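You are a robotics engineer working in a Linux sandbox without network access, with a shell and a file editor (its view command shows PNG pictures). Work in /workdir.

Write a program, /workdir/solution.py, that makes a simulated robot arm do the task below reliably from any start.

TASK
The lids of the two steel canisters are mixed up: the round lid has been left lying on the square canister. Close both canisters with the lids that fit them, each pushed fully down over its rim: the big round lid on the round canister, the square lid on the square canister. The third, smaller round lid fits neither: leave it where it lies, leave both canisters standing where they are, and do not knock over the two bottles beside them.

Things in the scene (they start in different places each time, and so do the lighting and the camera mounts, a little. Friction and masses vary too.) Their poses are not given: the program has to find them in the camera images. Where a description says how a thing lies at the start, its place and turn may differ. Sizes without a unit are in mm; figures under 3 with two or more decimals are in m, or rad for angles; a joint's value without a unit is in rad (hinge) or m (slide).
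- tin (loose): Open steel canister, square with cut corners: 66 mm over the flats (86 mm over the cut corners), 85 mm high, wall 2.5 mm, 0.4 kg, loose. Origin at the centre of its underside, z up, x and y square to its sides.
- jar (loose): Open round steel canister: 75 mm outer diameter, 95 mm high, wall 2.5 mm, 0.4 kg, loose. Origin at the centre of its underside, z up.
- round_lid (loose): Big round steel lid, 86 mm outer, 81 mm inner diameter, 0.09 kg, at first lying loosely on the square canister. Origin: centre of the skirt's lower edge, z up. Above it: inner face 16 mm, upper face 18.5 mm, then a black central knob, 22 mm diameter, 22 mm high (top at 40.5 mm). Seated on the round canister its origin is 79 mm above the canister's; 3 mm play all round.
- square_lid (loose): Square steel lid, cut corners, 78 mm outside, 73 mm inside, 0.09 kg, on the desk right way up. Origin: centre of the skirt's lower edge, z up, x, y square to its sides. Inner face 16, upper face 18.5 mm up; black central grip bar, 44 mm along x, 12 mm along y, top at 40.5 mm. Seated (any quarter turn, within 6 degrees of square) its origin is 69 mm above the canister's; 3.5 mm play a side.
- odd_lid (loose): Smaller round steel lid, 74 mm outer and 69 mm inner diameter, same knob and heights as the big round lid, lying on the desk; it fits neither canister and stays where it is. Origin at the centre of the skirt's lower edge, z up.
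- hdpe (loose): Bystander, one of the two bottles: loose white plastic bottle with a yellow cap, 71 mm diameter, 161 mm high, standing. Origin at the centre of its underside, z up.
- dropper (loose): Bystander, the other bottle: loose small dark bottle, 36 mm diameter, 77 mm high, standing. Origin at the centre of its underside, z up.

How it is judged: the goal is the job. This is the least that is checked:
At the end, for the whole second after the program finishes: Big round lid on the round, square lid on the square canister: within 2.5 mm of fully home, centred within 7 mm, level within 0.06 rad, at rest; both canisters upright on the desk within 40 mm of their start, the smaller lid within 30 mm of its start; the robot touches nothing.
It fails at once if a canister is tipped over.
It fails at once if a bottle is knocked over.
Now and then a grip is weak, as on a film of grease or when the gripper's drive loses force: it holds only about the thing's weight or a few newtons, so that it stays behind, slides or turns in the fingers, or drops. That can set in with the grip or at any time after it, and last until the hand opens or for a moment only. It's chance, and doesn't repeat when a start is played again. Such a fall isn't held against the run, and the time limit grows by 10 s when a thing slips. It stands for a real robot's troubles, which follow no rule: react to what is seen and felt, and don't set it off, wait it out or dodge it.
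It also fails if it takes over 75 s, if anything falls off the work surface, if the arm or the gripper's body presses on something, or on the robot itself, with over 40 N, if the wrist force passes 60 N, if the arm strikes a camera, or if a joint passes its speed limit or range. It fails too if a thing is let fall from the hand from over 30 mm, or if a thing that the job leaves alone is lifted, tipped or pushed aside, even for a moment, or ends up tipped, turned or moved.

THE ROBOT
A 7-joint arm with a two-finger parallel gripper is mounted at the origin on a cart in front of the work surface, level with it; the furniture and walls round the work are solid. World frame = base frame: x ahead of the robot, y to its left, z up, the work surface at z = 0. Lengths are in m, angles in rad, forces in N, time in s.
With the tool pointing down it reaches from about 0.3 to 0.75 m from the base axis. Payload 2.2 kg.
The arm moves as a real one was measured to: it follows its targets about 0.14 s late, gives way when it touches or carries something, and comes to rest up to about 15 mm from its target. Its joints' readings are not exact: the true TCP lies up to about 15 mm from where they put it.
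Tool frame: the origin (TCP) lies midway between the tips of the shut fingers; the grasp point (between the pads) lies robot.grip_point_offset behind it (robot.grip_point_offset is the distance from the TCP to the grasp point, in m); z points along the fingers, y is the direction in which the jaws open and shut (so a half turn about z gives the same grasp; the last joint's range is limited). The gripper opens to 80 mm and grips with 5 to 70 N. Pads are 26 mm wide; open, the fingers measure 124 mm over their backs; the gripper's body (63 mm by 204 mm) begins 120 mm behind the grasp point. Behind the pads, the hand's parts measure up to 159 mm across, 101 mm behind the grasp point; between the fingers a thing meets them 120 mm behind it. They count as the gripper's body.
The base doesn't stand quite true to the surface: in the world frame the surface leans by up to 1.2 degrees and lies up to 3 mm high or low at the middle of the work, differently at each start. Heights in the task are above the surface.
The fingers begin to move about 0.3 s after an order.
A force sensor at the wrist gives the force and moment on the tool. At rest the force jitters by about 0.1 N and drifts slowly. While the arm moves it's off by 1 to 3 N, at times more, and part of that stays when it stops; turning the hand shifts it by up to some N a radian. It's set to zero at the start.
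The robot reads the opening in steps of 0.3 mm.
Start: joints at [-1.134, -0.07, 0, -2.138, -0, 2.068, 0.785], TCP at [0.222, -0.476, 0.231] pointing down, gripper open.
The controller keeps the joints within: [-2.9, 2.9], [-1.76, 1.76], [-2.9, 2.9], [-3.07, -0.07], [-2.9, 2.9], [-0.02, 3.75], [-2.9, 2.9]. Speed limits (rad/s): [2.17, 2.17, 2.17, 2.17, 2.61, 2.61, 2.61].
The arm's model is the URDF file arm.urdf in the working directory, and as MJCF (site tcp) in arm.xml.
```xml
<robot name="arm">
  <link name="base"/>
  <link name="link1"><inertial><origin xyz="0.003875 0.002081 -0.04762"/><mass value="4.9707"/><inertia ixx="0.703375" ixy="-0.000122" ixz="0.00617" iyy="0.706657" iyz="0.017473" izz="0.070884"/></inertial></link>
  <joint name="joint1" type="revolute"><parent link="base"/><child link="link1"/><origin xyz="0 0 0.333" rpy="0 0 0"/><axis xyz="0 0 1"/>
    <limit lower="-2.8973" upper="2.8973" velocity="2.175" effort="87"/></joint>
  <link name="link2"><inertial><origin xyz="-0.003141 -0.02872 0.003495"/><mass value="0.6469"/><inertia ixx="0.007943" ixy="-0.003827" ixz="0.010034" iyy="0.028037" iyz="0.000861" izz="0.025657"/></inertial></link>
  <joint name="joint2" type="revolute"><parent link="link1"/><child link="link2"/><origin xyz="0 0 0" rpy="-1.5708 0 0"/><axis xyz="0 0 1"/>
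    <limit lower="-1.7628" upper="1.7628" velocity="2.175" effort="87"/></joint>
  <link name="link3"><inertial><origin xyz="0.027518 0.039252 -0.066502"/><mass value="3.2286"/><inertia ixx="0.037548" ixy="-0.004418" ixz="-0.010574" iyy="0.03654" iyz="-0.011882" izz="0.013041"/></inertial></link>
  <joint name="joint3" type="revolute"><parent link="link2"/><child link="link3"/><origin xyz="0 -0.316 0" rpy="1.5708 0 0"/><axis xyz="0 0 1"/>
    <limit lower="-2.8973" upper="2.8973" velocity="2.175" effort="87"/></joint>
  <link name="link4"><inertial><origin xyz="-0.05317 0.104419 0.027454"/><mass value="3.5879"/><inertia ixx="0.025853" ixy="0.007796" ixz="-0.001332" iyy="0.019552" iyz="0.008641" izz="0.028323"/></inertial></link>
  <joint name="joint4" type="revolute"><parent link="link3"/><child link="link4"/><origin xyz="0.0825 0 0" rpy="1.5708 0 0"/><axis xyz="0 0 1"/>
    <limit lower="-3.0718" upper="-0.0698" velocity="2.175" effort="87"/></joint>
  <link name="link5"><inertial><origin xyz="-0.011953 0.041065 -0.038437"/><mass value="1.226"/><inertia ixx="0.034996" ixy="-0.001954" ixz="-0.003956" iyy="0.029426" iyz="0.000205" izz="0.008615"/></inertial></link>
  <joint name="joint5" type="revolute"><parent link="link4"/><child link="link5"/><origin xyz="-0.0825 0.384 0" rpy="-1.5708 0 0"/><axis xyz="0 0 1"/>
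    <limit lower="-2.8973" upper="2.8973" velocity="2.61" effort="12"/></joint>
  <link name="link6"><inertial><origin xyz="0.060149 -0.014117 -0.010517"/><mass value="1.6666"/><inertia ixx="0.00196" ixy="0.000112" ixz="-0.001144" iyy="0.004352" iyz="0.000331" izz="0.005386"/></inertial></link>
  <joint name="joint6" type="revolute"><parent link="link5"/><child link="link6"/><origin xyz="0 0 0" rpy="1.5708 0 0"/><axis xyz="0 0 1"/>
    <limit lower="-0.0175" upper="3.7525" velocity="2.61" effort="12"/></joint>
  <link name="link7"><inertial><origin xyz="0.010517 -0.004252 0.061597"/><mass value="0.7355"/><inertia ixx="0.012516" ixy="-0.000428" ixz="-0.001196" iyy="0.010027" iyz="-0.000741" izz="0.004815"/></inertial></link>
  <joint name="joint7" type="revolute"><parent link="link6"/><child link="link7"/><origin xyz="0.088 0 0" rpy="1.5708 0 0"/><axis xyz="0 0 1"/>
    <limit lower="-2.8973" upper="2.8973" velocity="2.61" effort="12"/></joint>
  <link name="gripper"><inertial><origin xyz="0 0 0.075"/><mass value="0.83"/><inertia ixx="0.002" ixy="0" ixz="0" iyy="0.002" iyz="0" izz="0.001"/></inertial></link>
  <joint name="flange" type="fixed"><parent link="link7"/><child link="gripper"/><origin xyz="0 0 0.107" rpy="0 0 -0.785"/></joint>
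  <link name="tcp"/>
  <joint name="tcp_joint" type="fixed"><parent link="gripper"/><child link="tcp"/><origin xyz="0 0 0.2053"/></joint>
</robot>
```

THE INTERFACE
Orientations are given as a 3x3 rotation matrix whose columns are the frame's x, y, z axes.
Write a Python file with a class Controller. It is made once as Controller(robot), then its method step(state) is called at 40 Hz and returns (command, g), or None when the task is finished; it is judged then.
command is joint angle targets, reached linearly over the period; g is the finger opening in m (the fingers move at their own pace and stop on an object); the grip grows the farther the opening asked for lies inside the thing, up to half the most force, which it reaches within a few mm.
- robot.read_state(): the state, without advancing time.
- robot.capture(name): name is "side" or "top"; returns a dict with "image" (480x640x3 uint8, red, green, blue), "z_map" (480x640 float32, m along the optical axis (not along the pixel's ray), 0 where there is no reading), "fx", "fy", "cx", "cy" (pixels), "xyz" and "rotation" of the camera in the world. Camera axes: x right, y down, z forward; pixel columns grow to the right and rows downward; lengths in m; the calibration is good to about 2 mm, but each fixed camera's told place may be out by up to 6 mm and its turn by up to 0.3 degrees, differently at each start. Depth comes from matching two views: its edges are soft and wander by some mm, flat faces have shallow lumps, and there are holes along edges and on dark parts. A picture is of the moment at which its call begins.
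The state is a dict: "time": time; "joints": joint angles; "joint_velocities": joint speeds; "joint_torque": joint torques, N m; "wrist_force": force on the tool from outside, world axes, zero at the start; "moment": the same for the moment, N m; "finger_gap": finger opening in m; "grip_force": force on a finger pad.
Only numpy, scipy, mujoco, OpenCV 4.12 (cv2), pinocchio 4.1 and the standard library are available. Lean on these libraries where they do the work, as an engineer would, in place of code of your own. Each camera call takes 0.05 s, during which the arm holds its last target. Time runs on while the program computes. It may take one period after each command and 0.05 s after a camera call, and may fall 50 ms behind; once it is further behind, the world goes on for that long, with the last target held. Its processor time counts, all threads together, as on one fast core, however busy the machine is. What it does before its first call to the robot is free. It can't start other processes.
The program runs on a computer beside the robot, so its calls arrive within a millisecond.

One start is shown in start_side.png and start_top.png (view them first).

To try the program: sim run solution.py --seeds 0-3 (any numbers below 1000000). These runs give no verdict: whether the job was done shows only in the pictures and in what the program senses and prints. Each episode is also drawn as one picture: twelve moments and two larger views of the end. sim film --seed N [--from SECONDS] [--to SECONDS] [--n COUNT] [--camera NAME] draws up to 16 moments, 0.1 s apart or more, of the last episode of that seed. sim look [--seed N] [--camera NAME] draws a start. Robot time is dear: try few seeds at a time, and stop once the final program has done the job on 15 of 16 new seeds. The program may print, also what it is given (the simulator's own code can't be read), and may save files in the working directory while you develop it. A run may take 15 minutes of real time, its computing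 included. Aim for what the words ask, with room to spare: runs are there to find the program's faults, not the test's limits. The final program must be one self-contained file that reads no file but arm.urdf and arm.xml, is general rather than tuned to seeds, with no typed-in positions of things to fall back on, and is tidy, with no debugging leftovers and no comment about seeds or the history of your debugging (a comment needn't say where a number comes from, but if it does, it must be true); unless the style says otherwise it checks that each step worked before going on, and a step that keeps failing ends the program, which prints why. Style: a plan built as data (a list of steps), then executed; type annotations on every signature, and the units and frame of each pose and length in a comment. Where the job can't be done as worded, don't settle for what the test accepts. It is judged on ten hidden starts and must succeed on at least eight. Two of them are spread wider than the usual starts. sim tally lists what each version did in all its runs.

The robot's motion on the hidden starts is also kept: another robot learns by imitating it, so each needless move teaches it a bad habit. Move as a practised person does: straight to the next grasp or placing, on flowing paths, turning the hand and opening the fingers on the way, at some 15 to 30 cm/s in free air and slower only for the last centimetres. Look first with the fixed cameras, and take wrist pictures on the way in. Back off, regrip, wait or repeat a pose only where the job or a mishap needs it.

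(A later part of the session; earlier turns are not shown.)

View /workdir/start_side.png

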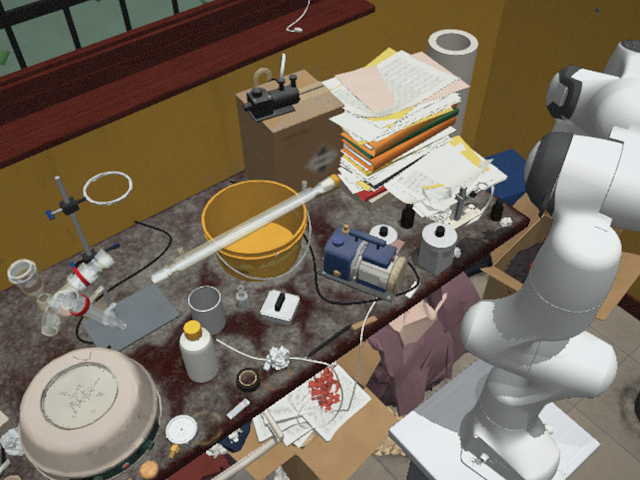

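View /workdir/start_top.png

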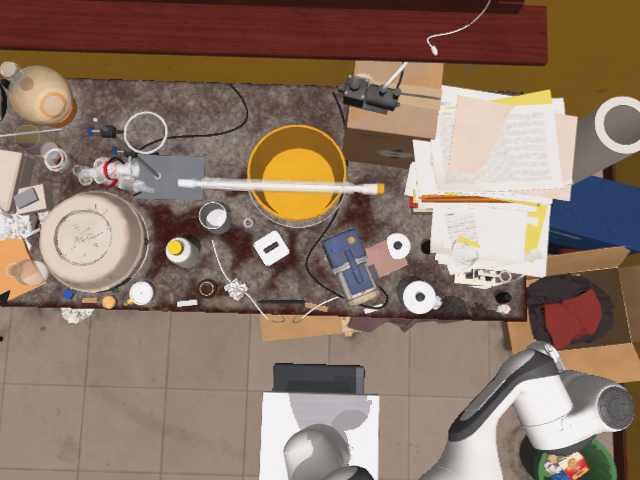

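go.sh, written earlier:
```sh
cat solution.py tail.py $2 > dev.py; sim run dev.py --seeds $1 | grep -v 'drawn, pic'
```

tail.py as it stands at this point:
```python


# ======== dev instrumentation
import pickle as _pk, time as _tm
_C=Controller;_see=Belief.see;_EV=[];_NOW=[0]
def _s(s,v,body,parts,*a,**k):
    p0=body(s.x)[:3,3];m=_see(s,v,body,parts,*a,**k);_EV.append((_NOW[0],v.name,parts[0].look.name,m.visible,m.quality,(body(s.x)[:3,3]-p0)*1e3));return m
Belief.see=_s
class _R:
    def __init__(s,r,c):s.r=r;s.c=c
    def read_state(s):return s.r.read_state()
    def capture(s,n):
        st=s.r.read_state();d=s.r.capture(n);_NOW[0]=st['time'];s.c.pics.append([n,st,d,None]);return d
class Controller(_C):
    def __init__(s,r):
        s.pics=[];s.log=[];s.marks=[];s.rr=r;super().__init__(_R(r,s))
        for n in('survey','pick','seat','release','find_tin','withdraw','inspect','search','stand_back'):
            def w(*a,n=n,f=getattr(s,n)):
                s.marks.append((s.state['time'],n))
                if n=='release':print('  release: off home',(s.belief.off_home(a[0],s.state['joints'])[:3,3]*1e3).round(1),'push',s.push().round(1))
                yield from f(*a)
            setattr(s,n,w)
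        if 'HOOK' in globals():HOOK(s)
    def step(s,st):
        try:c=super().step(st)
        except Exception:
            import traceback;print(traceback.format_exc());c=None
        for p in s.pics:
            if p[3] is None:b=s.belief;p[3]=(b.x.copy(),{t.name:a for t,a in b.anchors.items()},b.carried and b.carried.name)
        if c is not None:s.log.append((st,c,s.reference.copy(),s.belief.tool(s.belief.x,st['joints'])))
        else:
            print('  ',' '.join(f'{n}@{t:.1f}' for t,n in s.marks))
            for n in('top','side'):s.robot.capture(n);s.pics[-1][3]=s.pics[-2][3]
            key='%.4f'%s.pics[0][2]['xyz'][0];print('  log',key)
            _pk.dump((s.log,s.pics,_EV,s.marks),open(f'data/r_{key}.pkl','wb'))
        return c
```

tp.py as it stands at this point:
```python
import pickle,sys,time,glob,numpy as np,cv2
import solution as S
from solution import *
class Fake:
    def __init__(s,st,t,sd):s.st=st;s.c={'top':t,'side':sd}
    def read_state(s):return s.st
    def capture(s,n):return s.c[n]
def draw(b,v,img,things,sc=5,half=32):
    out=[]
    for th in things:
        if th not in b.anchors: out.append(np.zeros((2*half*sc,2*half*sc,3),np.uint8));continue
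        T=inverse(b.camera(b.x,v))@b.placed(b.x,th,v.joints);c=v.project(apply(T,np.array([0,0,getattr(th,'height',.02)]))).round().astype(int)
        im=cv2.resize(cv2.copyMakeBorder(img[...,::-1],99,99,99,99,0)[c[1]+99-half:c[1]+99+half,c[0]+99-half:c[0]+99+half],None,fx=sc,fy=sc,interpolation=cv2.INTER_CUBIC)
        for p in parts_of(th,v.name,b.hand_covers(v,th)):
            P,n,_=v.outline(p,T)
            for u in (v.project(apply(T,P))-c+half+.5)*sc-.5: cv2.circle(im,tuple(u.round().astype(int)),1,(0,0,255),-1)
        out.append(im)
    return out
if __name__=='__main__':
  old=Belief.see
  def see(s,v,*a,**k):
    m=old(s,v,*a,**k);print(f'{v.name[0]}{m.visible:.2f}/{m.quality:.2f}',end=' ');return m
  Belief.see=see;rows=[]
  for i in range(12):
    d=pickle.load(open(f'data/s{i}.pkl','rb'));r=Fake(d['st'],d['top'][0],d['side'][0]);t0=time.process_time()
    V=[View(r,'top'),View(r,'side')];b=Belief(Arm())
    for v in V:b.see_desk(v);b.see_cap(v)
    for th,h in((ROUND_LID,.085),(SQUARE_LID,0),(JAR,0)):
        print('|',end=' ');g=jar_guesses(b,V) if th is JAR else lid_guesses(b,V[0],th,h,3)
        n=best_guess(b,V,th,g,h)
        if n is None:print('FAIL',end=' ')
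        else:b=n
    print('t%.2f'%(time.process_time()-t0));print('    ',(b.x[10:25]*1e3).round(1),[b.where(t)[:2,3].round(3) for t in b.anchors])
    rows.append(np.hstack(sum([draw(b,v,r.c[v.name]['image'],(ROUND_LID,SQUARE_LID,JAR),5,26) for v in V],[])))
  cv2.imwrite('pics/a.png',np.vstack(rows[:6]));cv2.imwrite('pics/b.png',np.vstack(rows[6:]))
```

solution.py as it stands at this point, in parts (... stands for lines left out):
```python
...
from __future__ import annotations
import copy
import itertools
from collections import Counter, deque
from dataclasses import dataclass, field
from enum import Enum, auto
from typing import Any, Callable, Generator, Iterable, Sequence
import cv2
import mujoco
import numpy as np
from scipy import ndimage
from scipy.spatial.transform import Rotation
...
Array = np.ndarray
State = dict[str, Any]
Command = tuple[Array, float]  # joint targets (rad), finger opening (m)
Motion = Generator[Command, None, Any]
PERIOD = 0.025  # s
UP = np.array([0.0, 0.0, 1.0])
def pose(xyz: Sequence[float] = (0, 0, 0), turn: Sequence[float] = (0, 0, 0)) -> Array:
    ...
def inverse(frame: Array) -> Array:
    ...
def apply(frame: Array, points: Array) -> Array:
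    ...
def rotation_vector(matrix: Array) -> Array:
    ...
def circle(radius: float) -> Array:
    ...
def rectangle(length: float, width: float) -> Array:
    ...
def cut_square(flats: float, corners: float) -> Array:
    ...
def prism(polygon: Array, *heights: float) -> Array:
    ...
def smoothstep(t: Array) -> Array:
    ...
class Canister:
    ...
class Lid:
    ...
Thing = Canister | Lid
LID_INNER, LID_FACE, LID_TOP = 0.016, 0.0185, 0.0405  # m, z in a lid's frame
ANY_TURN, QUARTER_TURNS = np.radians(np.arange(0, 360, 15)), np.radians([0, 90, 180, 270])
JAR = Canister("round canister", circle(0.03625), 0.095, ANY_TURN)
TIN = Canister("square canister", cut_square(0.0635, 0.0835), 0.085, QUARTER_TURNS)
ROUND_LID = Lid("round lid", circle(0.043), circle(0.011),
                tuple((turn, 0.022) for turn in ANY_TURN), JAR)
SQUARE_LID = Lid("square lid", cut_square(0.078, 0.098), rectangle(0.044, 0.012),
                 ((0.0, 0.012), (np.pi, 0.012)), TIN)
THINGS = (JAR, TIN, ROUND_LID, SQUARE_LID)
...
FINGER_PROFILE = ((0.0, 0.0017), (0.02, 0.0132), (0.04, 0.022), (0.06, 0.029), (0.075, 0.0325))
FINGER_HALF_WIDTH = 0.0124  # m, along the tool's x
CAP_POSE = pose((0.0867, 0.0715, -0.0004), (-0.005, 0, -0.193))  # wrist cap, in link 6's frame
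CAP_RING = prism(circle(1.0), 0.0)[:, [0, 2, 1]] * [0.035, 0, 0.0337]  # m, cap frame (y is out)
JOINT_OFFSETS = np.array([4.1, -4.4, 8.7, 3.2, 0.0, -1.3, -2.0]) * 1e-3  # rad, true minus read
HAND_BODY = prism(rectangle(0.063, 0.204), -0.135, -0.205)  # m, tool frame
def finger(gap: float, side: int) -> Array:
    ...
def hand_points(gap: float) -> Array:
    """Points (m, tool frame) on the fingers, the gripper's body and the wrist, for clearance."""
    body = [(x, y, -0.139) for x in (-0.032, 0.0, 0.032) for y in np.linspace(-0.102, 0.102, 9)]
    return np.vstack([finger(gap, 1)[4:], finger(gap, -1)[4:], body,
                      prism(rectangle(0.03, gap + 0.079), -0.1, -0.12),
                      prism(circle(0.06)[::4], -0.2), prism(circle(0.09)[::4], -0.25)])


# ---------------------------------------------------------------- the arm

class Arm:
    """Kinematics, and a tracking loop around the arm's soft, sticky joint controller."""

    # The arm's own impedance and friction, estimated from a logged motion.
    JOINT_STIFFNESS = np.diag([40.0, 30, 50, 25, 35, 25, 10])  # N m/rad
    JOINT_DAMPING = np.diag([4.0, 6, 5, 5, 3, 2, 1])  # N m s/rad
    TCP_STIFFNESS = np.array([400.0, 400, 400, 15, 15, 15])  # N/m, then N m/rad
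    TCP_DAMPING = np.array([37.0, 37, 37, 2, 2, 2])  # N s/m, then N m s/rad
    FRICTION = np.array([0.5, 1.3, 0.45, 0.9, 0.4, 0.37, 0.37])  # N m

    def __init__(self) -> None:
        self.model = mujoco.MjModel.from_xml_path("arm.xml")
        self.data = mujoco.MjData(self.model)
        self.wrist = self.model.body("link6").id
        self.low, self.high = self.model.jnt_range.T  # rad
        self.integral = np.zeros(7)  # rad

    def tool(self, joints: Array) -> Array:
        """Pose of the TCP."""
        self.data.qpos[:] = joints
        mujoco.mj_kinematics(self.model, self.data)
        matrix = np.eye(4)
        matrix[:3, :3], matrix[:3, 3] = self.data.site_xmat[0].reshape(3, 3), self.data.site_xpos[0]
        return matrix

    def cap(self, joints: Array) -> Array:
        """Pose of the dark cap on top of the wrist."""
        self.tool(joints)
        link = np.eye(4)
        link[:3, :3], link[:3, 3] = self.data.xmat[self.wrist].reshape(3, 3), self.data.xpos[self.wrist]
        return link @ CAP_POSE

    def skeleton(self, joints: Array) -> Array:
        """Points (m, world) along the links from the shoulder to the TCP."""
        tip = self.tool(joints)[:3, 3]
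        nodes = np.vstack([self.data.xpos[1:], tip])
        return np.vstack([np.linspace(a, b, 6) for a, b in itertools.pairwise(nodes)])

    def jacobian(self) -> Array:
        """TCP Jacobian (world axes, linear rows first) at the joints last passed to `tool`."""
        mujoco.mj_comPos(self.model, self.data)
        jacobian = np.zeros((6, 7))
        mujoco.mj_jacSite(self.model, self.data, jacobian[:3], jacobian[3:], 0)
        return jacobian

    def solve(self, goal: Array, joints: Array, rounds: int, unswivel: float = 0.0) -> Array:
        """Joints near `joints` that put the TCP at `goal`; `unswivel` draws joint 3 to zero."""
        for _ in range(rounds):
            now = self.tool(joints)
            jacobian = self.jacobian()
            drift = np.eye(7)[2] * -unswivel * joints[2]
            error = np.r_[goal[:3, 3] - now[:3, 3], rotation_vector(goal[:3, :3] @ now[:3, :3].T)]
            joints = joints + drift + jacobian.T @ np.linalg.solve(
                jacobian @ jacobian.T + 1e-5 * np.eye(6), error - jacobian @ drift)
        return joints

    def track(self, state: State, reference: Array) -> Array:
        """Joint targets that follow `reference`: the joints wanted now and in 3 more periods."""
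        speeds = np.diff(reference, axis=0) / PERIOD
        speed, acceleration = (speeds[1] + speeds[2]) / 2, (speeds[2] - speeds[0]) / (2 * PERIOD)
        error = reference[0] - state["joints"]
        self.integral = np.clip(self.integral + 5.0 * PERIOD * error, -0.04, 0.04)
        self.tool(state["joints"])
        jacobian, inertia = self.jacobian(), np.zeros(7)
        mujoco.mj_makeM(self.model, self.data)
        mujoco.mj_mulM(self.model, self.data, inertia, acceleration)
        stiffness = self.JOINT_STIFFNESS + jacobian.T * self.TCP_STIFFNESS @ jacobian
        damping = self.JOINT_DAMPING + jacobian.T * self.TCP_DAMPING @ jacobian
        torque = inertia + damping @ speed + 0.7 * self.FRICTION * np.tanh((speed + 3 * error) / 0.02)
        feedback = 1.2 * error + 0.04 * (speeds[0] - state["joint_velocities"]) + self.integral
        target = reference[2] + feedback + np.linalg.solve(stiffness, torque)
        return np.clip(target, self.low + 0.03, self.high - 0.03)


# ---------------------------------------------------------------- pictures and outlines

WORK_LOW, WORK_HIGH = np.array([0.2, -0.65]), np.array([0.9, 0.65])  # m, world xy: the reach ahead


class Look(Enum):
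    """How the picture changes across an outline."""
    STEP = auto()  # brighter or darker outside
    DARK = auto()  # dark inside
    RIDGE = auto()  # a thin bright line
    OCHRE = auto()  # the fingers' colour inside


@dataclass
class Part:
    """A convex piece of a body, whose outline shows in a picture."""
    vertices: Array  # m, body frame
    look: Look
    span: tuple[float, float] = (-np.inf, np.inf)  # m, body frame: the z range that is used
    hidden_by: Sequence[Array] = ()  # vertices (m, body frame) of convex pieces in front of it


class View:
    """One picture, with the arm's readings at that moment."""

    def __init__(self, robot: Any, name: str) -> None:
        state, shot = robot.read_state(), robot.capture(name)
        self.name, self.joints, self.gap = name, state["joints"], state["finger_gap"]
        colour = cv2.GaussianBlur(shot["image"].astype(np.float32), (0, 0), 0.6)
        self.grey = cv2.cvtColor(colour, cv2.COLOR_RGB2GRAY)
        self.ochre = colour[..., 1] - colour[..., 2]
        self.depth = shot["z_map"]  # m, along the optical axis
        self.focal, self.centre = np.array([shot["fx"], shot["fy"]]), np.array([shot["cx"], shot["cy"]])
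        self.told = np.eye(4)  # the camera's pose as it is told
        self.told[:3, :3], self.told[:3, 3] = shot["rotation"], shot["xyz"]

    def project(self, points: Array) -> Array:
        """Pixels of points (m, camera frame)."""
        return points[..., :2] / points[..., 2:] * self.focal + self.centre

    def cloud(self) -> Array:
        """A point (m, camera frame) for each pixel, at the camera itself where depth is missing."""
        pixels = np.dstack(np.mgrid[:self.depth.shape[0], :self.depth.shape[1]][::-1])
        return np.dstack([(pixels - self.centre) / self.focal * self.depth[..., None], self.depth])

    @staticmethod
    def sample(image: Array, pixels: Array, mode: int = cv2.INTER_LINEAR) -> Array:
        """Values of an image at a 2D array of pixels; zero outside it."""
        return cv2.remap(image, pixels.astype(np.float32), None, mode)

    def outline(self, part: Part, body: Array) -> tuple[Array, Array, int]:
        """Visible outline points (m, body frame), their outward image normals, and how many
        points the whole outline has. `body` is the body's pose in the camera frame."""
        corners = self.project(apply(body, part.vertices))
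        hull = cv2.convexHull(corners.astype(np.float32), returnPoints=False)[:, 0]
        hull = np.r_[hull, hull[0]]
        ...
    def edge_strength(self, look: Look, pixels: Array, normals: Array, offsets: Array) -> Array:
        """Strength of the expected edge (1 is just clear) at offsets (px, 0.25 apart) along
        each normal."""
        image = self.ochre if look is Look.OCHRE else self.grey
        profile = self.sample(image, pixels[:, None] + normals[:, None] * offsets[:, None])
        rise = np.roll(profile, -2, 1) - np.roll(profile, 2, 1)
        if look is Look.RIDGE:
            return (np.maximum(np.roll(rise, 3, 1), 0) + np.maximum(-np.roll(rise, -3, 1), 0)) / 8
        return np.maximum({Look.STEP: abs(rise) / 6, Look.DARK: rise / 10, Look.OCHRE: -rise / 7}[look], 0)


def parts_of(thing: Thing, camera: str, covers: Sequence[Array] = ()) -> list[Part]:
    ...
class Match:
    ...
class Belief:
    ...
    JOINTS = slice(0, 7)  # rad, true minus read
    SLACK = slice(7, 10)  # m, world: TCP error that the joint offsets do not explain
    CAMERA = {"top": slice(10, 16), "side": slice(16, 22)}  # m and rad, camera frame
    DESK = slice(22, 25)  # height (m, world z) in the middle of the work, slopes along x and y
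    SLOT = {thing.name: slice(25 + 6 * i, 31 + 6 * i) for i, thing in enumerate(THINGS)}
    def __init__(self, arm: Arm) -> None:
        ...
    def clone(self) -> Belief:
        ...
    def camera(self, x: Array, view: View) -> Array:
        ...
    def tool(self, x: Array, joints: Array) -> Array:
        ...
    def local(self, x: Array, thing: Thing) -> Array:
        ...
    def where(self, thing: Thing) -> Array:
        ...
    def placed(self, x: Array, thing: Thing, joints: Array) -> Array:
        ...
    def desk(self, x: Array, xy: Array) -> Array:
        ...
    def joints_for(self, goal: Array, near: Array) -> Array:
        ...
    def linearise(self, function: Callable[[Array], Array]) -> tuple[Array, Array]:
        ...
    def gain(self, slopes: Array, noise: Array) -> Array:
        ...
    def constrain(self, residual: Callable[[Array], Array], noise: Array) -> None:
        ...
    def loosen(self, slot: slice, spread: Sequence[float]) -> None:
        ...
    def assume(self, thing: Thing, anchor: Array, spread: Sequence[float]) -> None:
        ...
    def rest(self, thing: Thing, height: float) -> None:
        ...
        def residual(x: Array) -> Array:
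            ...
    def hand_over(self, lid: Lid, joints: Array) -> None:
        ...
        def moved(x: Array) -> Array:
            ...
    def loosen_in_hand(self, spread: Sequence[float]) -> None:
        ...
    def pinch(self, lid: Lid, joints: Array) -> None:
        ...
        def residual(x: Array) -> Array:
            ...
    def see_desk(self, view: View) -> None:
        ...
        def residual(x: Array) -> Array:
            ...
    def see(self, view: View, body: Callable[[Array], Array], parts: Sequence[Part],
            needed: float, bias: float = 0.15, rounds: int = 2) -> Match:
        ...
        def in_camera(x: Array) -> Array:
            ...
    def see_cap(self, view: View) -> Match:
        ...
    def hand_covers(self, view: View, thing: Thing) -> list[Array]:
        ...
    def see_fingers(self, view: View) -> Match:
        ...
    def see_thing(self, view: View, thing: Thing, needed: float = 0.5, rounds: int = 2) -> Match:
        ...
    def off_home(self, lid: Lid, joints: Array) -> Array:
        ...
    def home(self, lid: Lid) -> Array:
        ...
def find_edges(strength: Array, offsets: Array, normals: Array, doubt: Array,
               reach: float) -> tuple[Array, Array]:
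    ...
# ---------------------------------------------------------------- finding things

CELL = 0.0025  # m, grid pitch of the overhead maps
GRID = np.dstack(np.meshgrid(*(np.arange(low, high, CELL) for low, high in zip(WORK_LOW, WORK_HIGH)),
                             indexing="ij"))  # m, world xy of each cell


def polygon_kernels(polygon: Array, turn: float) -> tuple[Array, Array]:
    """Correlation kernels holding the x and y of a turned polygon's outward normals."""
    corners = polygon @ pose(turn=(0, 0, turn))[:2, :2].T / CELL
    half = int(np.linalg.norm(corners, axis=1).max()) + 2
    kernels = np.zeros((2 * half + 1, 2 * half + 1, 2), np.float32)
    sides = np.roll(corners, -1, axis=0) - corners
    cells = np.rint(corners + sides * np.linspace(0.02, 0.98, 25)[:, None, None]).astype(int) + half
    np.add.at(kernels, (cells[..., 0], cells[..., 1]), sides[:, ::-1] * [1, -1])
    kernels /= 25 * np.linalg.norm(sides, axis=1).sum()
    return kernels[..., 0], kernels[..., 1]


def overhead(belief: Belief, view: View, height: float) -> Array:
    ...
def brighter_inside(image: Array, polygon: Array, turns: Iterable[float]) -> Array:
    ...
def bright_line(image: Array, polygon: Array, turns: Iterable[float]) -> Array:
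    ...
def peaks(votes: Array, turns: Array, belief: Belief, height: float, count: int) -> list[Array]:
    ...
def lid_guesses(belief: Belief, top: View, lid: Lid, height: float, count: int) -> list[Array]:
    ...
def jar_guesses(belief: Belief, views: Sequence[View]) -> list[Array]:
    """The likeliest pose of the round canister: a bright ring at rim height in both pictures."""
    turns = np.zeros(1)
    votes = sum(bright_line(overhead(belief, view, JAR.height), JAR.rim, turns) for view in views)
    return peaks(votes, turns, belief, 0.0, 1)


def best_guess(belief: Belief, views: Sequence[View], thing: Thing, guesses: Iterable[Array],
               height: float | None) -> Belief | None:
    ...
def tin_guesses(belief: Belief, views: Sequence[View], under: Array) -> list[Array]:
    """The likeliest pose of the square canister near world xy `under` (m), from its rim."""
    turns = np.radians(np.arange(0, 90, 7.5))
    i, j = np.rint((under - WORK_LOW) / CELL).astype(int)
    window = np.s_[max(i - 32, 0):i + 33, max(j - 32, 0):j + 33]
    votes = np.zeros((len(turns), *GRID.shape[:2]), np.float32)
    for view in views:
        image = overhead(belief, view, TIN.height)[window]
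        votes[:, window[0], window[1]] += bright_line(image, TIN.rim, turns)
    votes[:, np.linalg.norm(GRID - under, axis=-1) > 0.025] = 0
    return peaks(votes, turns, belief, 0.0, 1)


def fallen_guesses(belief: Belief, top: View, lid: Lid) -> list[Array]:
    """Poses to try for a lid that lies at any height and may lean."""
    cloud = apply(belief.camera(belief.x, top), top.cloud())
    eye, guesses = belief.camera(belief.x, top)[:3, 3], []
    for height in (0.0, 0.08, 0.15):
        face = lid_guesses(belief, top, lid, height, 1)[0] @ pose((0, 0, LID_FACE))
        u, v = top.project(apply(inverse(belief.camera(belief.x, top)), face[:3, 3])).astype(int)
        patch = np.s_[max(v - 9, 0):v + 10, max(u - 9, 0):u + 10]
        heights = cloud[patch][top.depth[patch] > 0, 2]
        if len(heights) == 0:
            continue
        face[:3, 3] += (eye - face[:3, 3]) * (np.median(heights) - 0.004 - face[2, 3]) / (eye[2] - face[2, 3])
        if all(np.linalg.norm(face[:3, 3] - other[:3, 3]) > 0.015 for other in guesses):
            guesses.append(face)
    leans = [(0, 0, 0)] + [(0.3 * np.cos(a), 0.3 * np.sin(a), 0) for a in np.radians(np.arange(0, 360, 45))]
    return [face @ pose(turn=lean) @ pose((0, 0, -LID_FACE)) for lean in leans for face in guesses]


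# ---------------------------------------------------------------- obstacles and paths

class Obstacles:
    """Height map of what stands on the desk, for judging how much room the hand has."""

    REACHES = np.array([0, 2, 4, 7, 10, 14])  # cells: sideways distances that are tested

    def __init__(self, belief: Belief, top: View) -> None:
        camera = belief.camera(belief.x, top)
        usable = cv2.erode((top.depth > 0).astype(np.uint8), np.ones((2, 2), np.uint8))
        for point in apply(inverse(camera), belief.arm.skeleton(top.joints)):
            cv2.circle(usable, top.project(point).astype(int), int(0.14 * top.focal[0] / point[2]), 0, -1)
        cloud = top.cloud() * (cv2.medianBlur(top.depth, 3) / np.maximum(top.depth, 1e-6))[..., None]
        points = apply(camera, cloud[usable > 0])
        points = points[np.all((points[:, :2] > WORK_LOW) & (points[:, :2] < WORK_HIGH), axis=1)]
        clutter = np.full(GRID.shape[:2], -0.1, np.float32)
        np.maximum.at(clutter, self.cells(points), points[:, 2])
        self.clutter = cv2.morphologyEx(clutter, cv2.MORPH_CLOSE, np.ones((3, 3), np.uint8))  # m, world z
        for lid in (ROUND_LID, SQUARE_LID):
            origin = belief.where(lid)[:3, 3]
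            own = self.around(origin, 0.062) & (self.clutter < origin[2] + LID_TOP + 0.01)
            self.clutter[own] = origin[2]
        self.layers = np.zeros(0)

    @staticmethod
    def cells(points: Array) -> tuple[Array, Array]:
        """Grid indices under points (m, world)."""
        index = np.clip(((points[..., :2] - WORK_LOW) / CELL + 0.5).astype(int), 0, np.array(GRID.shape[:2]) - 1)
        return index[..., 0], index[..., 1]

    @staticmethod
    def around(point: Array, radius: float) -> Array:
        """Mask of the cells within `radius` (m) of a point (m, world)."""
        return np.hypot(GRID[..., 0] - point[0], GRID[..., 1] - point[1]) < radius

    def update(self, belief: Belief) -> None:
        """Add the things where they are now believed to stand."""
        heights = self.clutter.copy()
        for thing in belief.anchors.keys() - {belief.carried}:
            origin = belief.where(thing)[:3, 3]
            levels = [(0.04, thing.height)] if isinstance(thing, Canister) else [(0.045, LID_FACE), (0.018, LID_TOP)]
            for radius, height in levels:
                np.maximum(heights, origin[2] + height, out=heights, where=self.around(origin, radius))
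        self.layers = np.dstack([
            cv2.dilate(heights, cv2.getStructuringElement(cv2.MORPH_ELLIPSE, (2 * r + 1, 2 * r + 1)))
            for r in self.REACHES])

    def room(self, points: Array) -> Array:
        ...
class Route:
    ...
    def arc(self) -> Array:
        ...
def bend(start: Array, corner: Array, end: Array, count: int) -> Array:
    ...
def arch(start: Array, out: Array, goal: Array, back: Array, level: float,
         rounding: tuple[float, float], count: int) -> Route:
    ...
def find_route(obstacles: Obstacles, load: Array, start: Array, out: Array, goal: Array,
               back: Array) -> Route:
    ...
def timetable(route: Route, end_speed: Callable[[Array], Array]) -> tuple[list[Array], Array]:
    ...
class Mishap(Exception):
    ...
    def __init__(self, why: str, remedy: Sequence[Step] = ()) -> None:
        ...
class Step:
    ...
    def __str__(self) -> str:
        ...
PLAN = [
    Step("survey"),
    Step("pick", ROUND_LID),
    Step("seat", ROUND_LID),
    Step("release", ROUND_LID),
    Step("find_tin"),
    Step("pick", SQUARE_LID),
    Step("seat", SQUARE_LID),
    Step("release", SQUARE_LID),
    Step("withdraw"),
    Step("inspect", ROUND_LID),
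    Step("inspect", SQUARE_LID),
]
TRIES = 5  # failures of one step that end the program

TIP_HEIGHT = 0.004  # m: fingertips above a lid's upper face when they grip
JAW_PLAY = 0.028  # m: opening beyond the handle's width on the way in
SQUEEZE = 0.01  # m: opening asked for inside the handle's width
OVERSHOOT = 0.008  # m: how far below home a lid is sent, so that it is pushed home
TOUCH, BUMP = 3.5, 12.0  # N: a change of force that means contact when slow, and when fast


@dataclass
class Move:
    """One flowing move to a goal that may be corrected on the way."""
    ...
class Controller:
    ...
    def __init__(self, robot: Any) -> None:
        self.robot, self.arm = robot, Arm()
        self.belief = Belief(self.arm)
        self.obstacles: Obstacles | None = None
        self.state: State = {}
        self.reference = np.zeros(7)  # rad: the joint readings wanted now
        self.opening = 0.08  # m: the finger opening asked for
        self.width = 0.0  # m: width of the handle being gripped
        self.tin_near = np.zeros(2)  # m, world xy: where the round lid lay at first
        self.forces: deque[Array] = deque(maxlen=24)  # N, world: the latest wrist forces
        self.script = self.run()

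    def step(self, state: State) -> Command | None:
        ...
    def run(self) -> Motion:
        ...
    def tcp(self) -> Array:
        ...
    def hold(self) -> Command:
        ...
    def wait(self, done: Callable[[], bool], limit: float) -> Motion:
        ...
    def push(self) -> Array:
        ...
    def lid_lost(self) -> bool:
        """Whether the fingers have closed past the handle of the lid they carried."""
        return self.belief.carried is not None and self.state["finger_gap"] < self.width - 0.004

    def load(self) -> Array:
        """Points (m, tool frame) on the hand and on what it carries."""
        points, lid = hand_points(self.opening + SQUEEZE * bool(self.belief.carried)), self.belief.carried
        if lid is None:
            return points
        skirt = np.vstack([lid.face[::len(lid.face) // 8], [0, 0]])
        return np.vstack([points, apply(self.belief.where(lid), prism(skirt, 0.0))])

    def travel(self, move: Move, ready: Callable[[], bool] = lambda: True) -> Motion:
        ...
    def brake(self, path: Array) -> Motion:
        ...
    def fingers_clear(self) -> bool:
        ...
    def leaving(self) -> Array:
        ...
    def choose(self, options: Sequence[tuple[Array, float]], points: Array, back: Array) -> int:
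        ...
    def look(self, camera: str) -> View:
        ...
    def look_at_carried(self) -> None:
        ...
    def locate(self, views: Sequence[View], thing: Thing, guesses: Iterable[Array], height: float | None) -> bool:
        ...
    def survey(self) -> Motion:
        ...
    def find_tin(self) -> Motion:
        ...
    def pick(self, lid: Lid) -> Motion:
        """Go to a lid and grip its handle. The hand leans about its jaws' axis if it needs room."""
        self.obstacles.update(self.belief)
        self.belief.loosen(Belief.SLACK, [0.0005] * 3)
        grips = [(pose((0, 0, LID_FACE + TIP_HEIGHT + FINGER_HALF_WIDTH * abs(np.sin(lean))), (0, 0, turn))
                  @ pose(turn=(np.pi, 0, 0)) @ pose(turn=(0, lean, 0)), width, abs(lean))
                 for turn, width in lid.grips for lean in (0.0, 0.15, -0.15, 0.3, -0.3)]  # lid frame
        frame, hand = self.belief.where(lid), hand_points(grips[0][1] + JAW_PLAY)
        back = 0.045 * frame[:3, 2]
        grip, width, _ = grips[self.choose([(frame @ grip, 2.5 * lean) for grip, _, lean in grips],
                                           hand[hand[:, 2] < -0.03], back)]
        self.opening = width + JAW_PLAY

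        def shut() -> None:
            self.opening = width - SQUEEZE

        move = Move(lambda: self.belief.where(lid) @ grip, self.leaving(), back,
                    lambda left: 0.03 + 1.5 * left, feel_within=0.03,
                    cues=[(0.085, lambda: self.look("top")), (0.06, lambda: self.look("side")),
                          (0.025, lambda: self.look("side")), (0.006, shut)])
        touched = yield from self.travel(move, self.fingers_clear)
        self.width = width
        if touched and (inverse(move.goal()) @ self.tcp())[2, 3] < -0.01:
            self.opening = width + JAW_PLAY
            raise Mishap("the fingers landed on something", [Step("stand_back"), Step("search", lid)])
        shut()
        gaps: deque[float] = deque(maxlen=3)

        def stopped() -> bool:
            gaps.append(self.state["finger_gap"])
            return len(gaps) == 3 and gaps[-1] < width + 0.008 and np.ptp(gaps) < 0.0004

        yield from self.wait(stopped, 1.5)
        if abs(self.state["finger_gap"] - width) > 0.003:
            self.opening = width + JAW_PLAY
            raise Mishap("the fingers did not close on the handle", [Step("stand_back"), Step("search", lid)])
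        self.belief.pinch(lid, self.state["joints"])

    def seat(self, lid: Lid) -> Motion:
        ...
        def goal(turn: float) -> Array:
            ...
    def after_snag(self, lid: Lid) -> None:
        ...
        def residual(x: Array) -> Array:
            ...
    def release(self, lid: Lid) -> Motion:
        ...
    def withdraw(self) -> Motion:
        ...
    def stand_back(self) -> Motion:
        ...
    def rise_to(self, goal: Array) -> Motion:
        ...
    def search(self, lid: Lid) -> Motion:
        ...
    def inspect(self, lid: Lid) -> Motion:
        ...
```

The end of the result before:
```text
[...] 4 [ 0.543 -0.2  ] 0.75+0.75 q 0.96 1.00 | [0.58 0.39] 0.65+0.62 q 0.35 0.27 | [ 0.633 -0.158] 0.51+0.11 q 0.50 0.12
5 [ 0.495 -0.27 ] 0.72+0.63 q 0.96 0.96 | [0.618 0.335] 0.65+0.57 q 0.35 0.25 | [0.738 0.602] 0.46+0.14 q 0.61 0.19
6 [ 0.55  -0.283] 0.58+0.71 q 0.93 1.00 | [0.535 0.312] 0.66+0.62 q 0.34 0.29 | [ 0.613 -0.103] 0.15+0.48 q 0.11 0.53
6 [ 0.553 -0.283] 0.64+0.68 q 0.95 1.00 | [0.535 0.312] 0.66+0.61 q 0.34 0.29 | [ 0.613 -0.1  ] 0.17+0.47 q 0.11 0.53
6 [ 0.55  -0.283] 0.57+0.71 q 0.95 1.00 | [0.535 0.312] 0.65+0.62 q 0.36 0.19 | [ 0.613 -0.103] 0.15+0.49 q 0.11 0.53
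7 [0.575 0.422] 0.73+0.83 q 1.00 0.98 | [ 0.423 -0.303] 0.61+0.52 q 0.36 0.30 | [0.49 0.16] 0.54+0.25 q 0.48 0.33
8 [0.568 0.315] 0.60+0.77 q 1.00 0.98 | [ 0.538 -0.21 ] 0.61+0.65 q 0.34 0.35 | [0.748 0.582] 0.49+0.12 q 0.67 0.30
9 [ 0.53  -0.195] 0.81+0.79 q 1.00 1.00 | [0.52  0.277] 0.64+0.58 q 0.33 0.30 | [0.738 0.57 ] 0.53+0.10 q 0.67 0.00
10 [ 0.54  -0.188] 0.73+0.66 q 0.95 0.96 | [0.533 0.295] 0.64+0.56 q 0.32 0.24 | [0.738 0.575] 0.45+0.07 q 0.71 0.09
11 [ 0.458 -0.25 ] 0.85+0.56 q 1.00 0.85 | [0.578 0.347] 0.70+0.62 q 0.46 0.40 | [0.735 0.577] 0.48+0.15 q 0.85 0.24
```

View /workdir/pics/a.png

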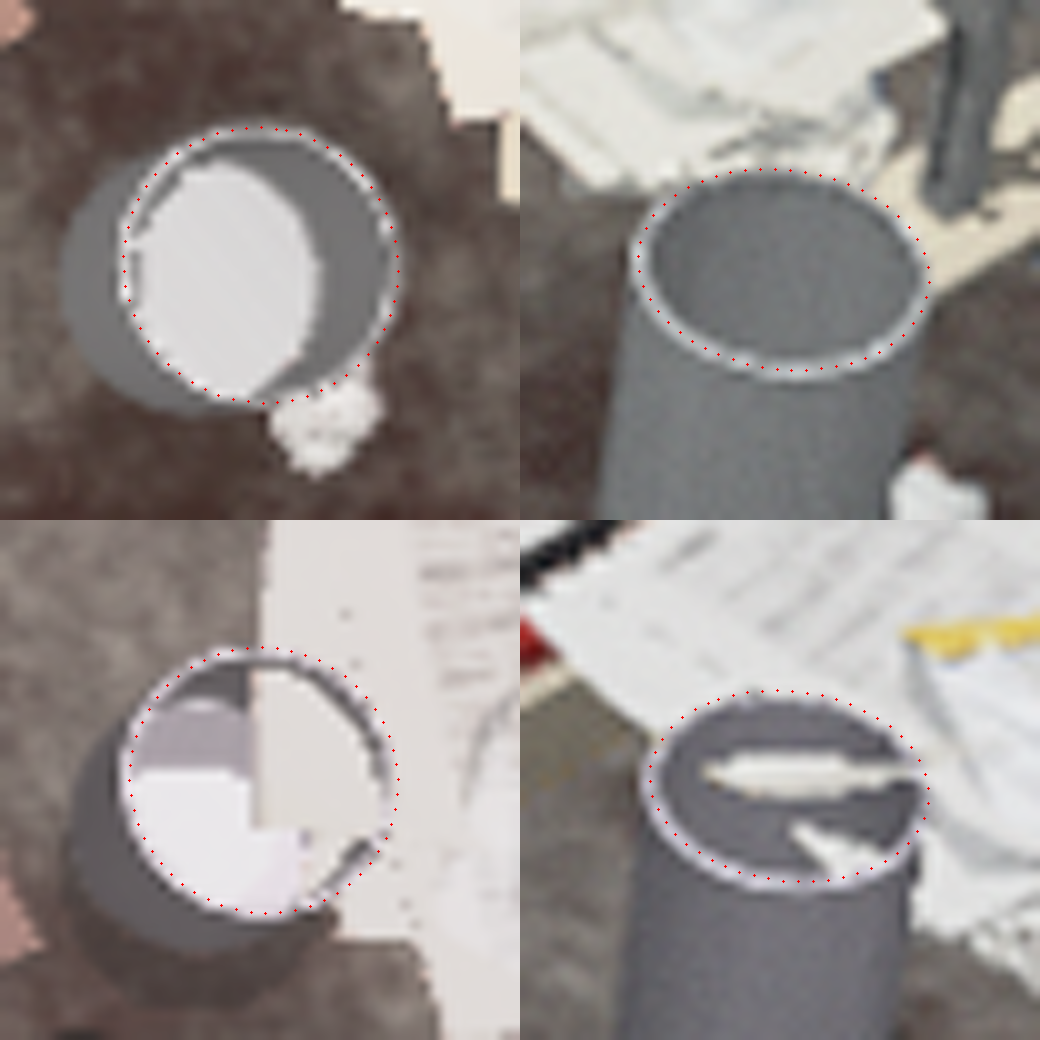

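```bash
cd /workdir; python - <<'E'
s=open('solution.py').read()
def R(a,b):
    global s
    assert s.count(a)==1,(s.count(a),a);s=s.replace(a,b)
R("np.roll(rise, 3, 1), 0) + np.maximum(-np.roll(rise, -3, 1), 0)) / 8","np.roll(rise, 2, 1), 0) + np.maximum(-np.roll(rise, -2, 1), 0)) / 7")
R('''    """The likeliest pose of the round canister: a bright ring at rim height in both pictures."""''','''    """Likely poses of the round canister: a bright ring at rim height in both pictures."""''')
R('''for view in views)
    return peaks(votes, turns, belief, 0.0, 1)''','''for view in views)
    votes[:, around(belief.where(ROUND_LID)[:2, 3], 0.05)] = 0
    return peaks(votes, turns, belief, 0.0, 3)''')
R('''    @staticmethod
    def around(point: Array, radius: float) -> Array:
        """Mask of the cells within `radius` (m) of a point (m, world)."""
        return np.hypot(GRID[..., 0] - point[0], GRID[..., 1] - point[1]) < radius

''','')
s=s.replace("self.around(","around(")
R('def polygon_kernels','''def around(point: Array, radius: float) -> Array:
    """Mask of the cells within `radius` (m) of a point (m, world)."""
    return np.hypot(GRID[..., 0] - point[0], GRID[..., 1] - point[1]) < radius


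def polygon_kernels''')
R("votes[:, np.linalg.norm(GRID - under, axis=-1) > 0.025] = 0","votes[:, ~around(under, 0.025)] = 0")
R('SQUEEZE = 0.01  # m: opening asked for inside the handle\'s width\n','')
R("self.opening = width - SQUEEZE","self.opening = 0.0")
R('''self.state["finger_gap"] < self.width - 0.004''','''self.state["finger_gap"] < self.width / 3''')
R('''        points, lid = hand_points(self.opening + SQUEEZE * bool(self.belief.carried)), self.belief.carried
        if lid is None:
            return points
''','''        lid = self.belief.carried
        if lid is None:
            return hand_points(self.opening)
''')
R("np.vstack([points, apply(self.belief.where(lid), prism(skirt","np.vstack([hand_points(self.width), apply(self.belief.where(lid), prism(skirt")
R('''        if abs(self.state["finger_gap"] - width) > 0.003:''','''        if not width / 3 < self.state["finger_gap"] < width + 0.003:''')
open('solution.py','w').write(s)
s=open('tail.py').read()
s=s.replace("s.c.pics.append([n,st,d,None])","s.c.pics.append([n,st,dict(d,z_map=d['z_map'].astype(np.float16)),None])").replace("s.pics,_EV","s.pics[:38],_EV")
s=s.replace("                yield from f(*a)\n","                yield from f(*a)\n                if n=='pick':print('  gap %.4f'%s.state['finger_gap'],'lid at',s.belief.placed(s.belief.x,a[0],s.state['joints'])[:3,3].round(3),'lean %.2f'%np.arccos(-s.tcp()[2,2]))\n")
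open('tail.py','w').write(s)
s=open('tp.py').read()
s=s.replace("return s.c[n]","return dict(s.c[n],z_map=s.c[n]['z_map'].astype(np.float32))")
open('tp.py','w').write(s)
E
rm data/r_*; bash go.sh 0-1; python ev.py 0.3915
```

View /workdir/pics/a.png

View /workdir/pics/b.png

```text
seed 0: ran (19.47 s, 0.72 s of it while the program computed)
  peaks (forces smoothed over 0.04 s; joint_speed as a share of its limit): {'wrist_N': 5.27, 'joint_speed': 0.33}
  printed:
      gap 0.0188 lid at [0.521 0.203 0.086] lean 0.01
      release: off home [ 0.3 -0.3 -0.2] push [-0.7  0.5  5.7]
      gap 0.0099 lid at [ 0.539  0.089 -0.   ] lean 0.30
      release: off home [ 0.3 -0.1 -0.3] push [-3.  -0.1  6.2]
    Both lids are seated after 18.1 s.
       survey@0.0 pick@0.7 seat@5.4 release@9.5 find_tin@9.6 pick@9.7 seat@13.7 release@16.7 withdraw@16.7 inspect@17.9 inspect@18.0
      log 0.3666
seed 1: ran (18.61 s, 0.66 s of it while the program computed)
  peaks (forces smoothed over 0.04 s; joint_speed as a share of its limit): {'wrist_N': 4.38, 'joint_speed': 0.27}
  printed:
      gap 0.0188 lid at [ 0.52  -0.234  0.082] lean 0.02
      release: off home [ 0.1  0.1 -0.5] push [-0.9 -0.6  4.4]
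      gap 0.0099 lid at [ 0.645 -0.157 -0.006] lean 0.02
      release: off home [-0.  -0.5 -1. ] push [-0.8  0.6  3.6]
    Both lids are seated after 17.2 s.
       survey@0.0 pick@0.7 seat@4.1 release@8.4 find_tin@8.4 pick@8.6 seat@12.8 release@15.8 withdraw@15.8 inspect@17.1 inspect@17.1
      log 0.3915
2 run
0.05 top DARK vis 1.00 q 0.76 [-0.5 -0.9 -2.3]
0.05 top STEP vis 1.00 q 0.99 [-0.5 -0.1 -0.2]
0.05 side STEP vis 1.00 q 0.66 [ 0.7 -0.6 -0.5]
0.05 top STEP vis 1.00 q 0.96 [-0.3 -0.2  0.1]
0.05 side STEP vis 0.54 q 0.81 [ 0.2 -0.  -0. ]
0.05 top RIDGE vis 1.00 q 1.00 [-0.9 -0.6 -0.2]
0.05 side RIDGE vis 1.00 q 1.00 [ 0.3 -0.3 -0.1]
2.42 top DARK vis 1.00 q 0.97 [0.1 0.4 2. ]
2.62 side DARK vis 0.55 q 1.00 [0.  0.  0.1]
2.62 side OCHRE vis 1.00 q 0.85 [-0.5 -0.2 -0.1]
3.00 side DARK vis 0.53 q 1.00 [-0.  0. -0.]
3.00 side OCHRE vis 1.00 q 0.97 [-0.1  0.1 -0. ]
6.70 top DARK vis 1.00 q 1.00 [-0.   0.3 -0.3]
6.88 side DARK vis 0.53 q 1.00 [ 0.2 -0.1 -0.2]
6.88 side OCHRE vis 0.68 q 0.82 [0.1 0.6 0.1]
6.88 side STEP vis 0.68 q 0.41 [0. 0. 0.]
6.88 side STEP vis 0.68 q 0.41 [0. 0. 0.]
7.30 side DARK vis 0.55 q 0.94 [ 0. -0. -0.]
7.30 side OCHRE vis 0.67 q 0.86 [0.  0.2 0. ]
7.30 side STEP vis 0.69 q 0.35 [0. 0. 0.]
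7.30 side STEP vis 0.69 q 0.35 [0. 0. 0.]
8.47 top RIDGE vis 1.00 q 0.98 [-2.3 -0.2  0. ]
8.47 side RIDGE vis 0.00 q 0.00 [0. 0. 0.]
11.16 top DARK vis 1.00 q 0.93 [-0.2 -0.1  0.2]
11.33 side DARK vis 0.54 q 1.00 [-0.  -0.  -0.1]
11.33 side OCHRE vis 1.00 q 0.98 [-0.1  0.3 -0.2]
11.71 side DARK vis 0.54 q 1.00 [-0.  -0.  -0.1]
11.71 side OCHRE vis 1.00 q 1.00 [-0.   0.1 -0. ]
14.03 top DARK vis 1.00 q 0.97 [-0.1 -0.   0.1]
14.21 side DARK vis 0.54 q 1.00 [-0. -0.  0.]
14.21 side OCHRE vis 0.46 q 0.91 [ 0.2 -0.2  0.3]
14.21 side STEP vis 0.70 q 0.24 [0. 0. 0.]
14.21 side STEP vis 0.70 q 0.29 [0. 0. 0.]
14.63 side DARK vis 0.54 q 1.00 [-0. -0.  0.]
14.63 side OCHRE vis 0.47 q 0.88 [ 0.1 -0.1  0.1]
14.63 side STEP vis 0.70 q 0.35 [0. 0. 0.]
14.63 side STEP vis 0.70 q 0.35 [0. 0. 0.]
17.06 side STEP vis 1.00 q 0.73 [ 0.4  0.7 -0. ]
17.13 side STEP vis 0.96 q 0.51 [ 0.7 -1.1  0. ]
```

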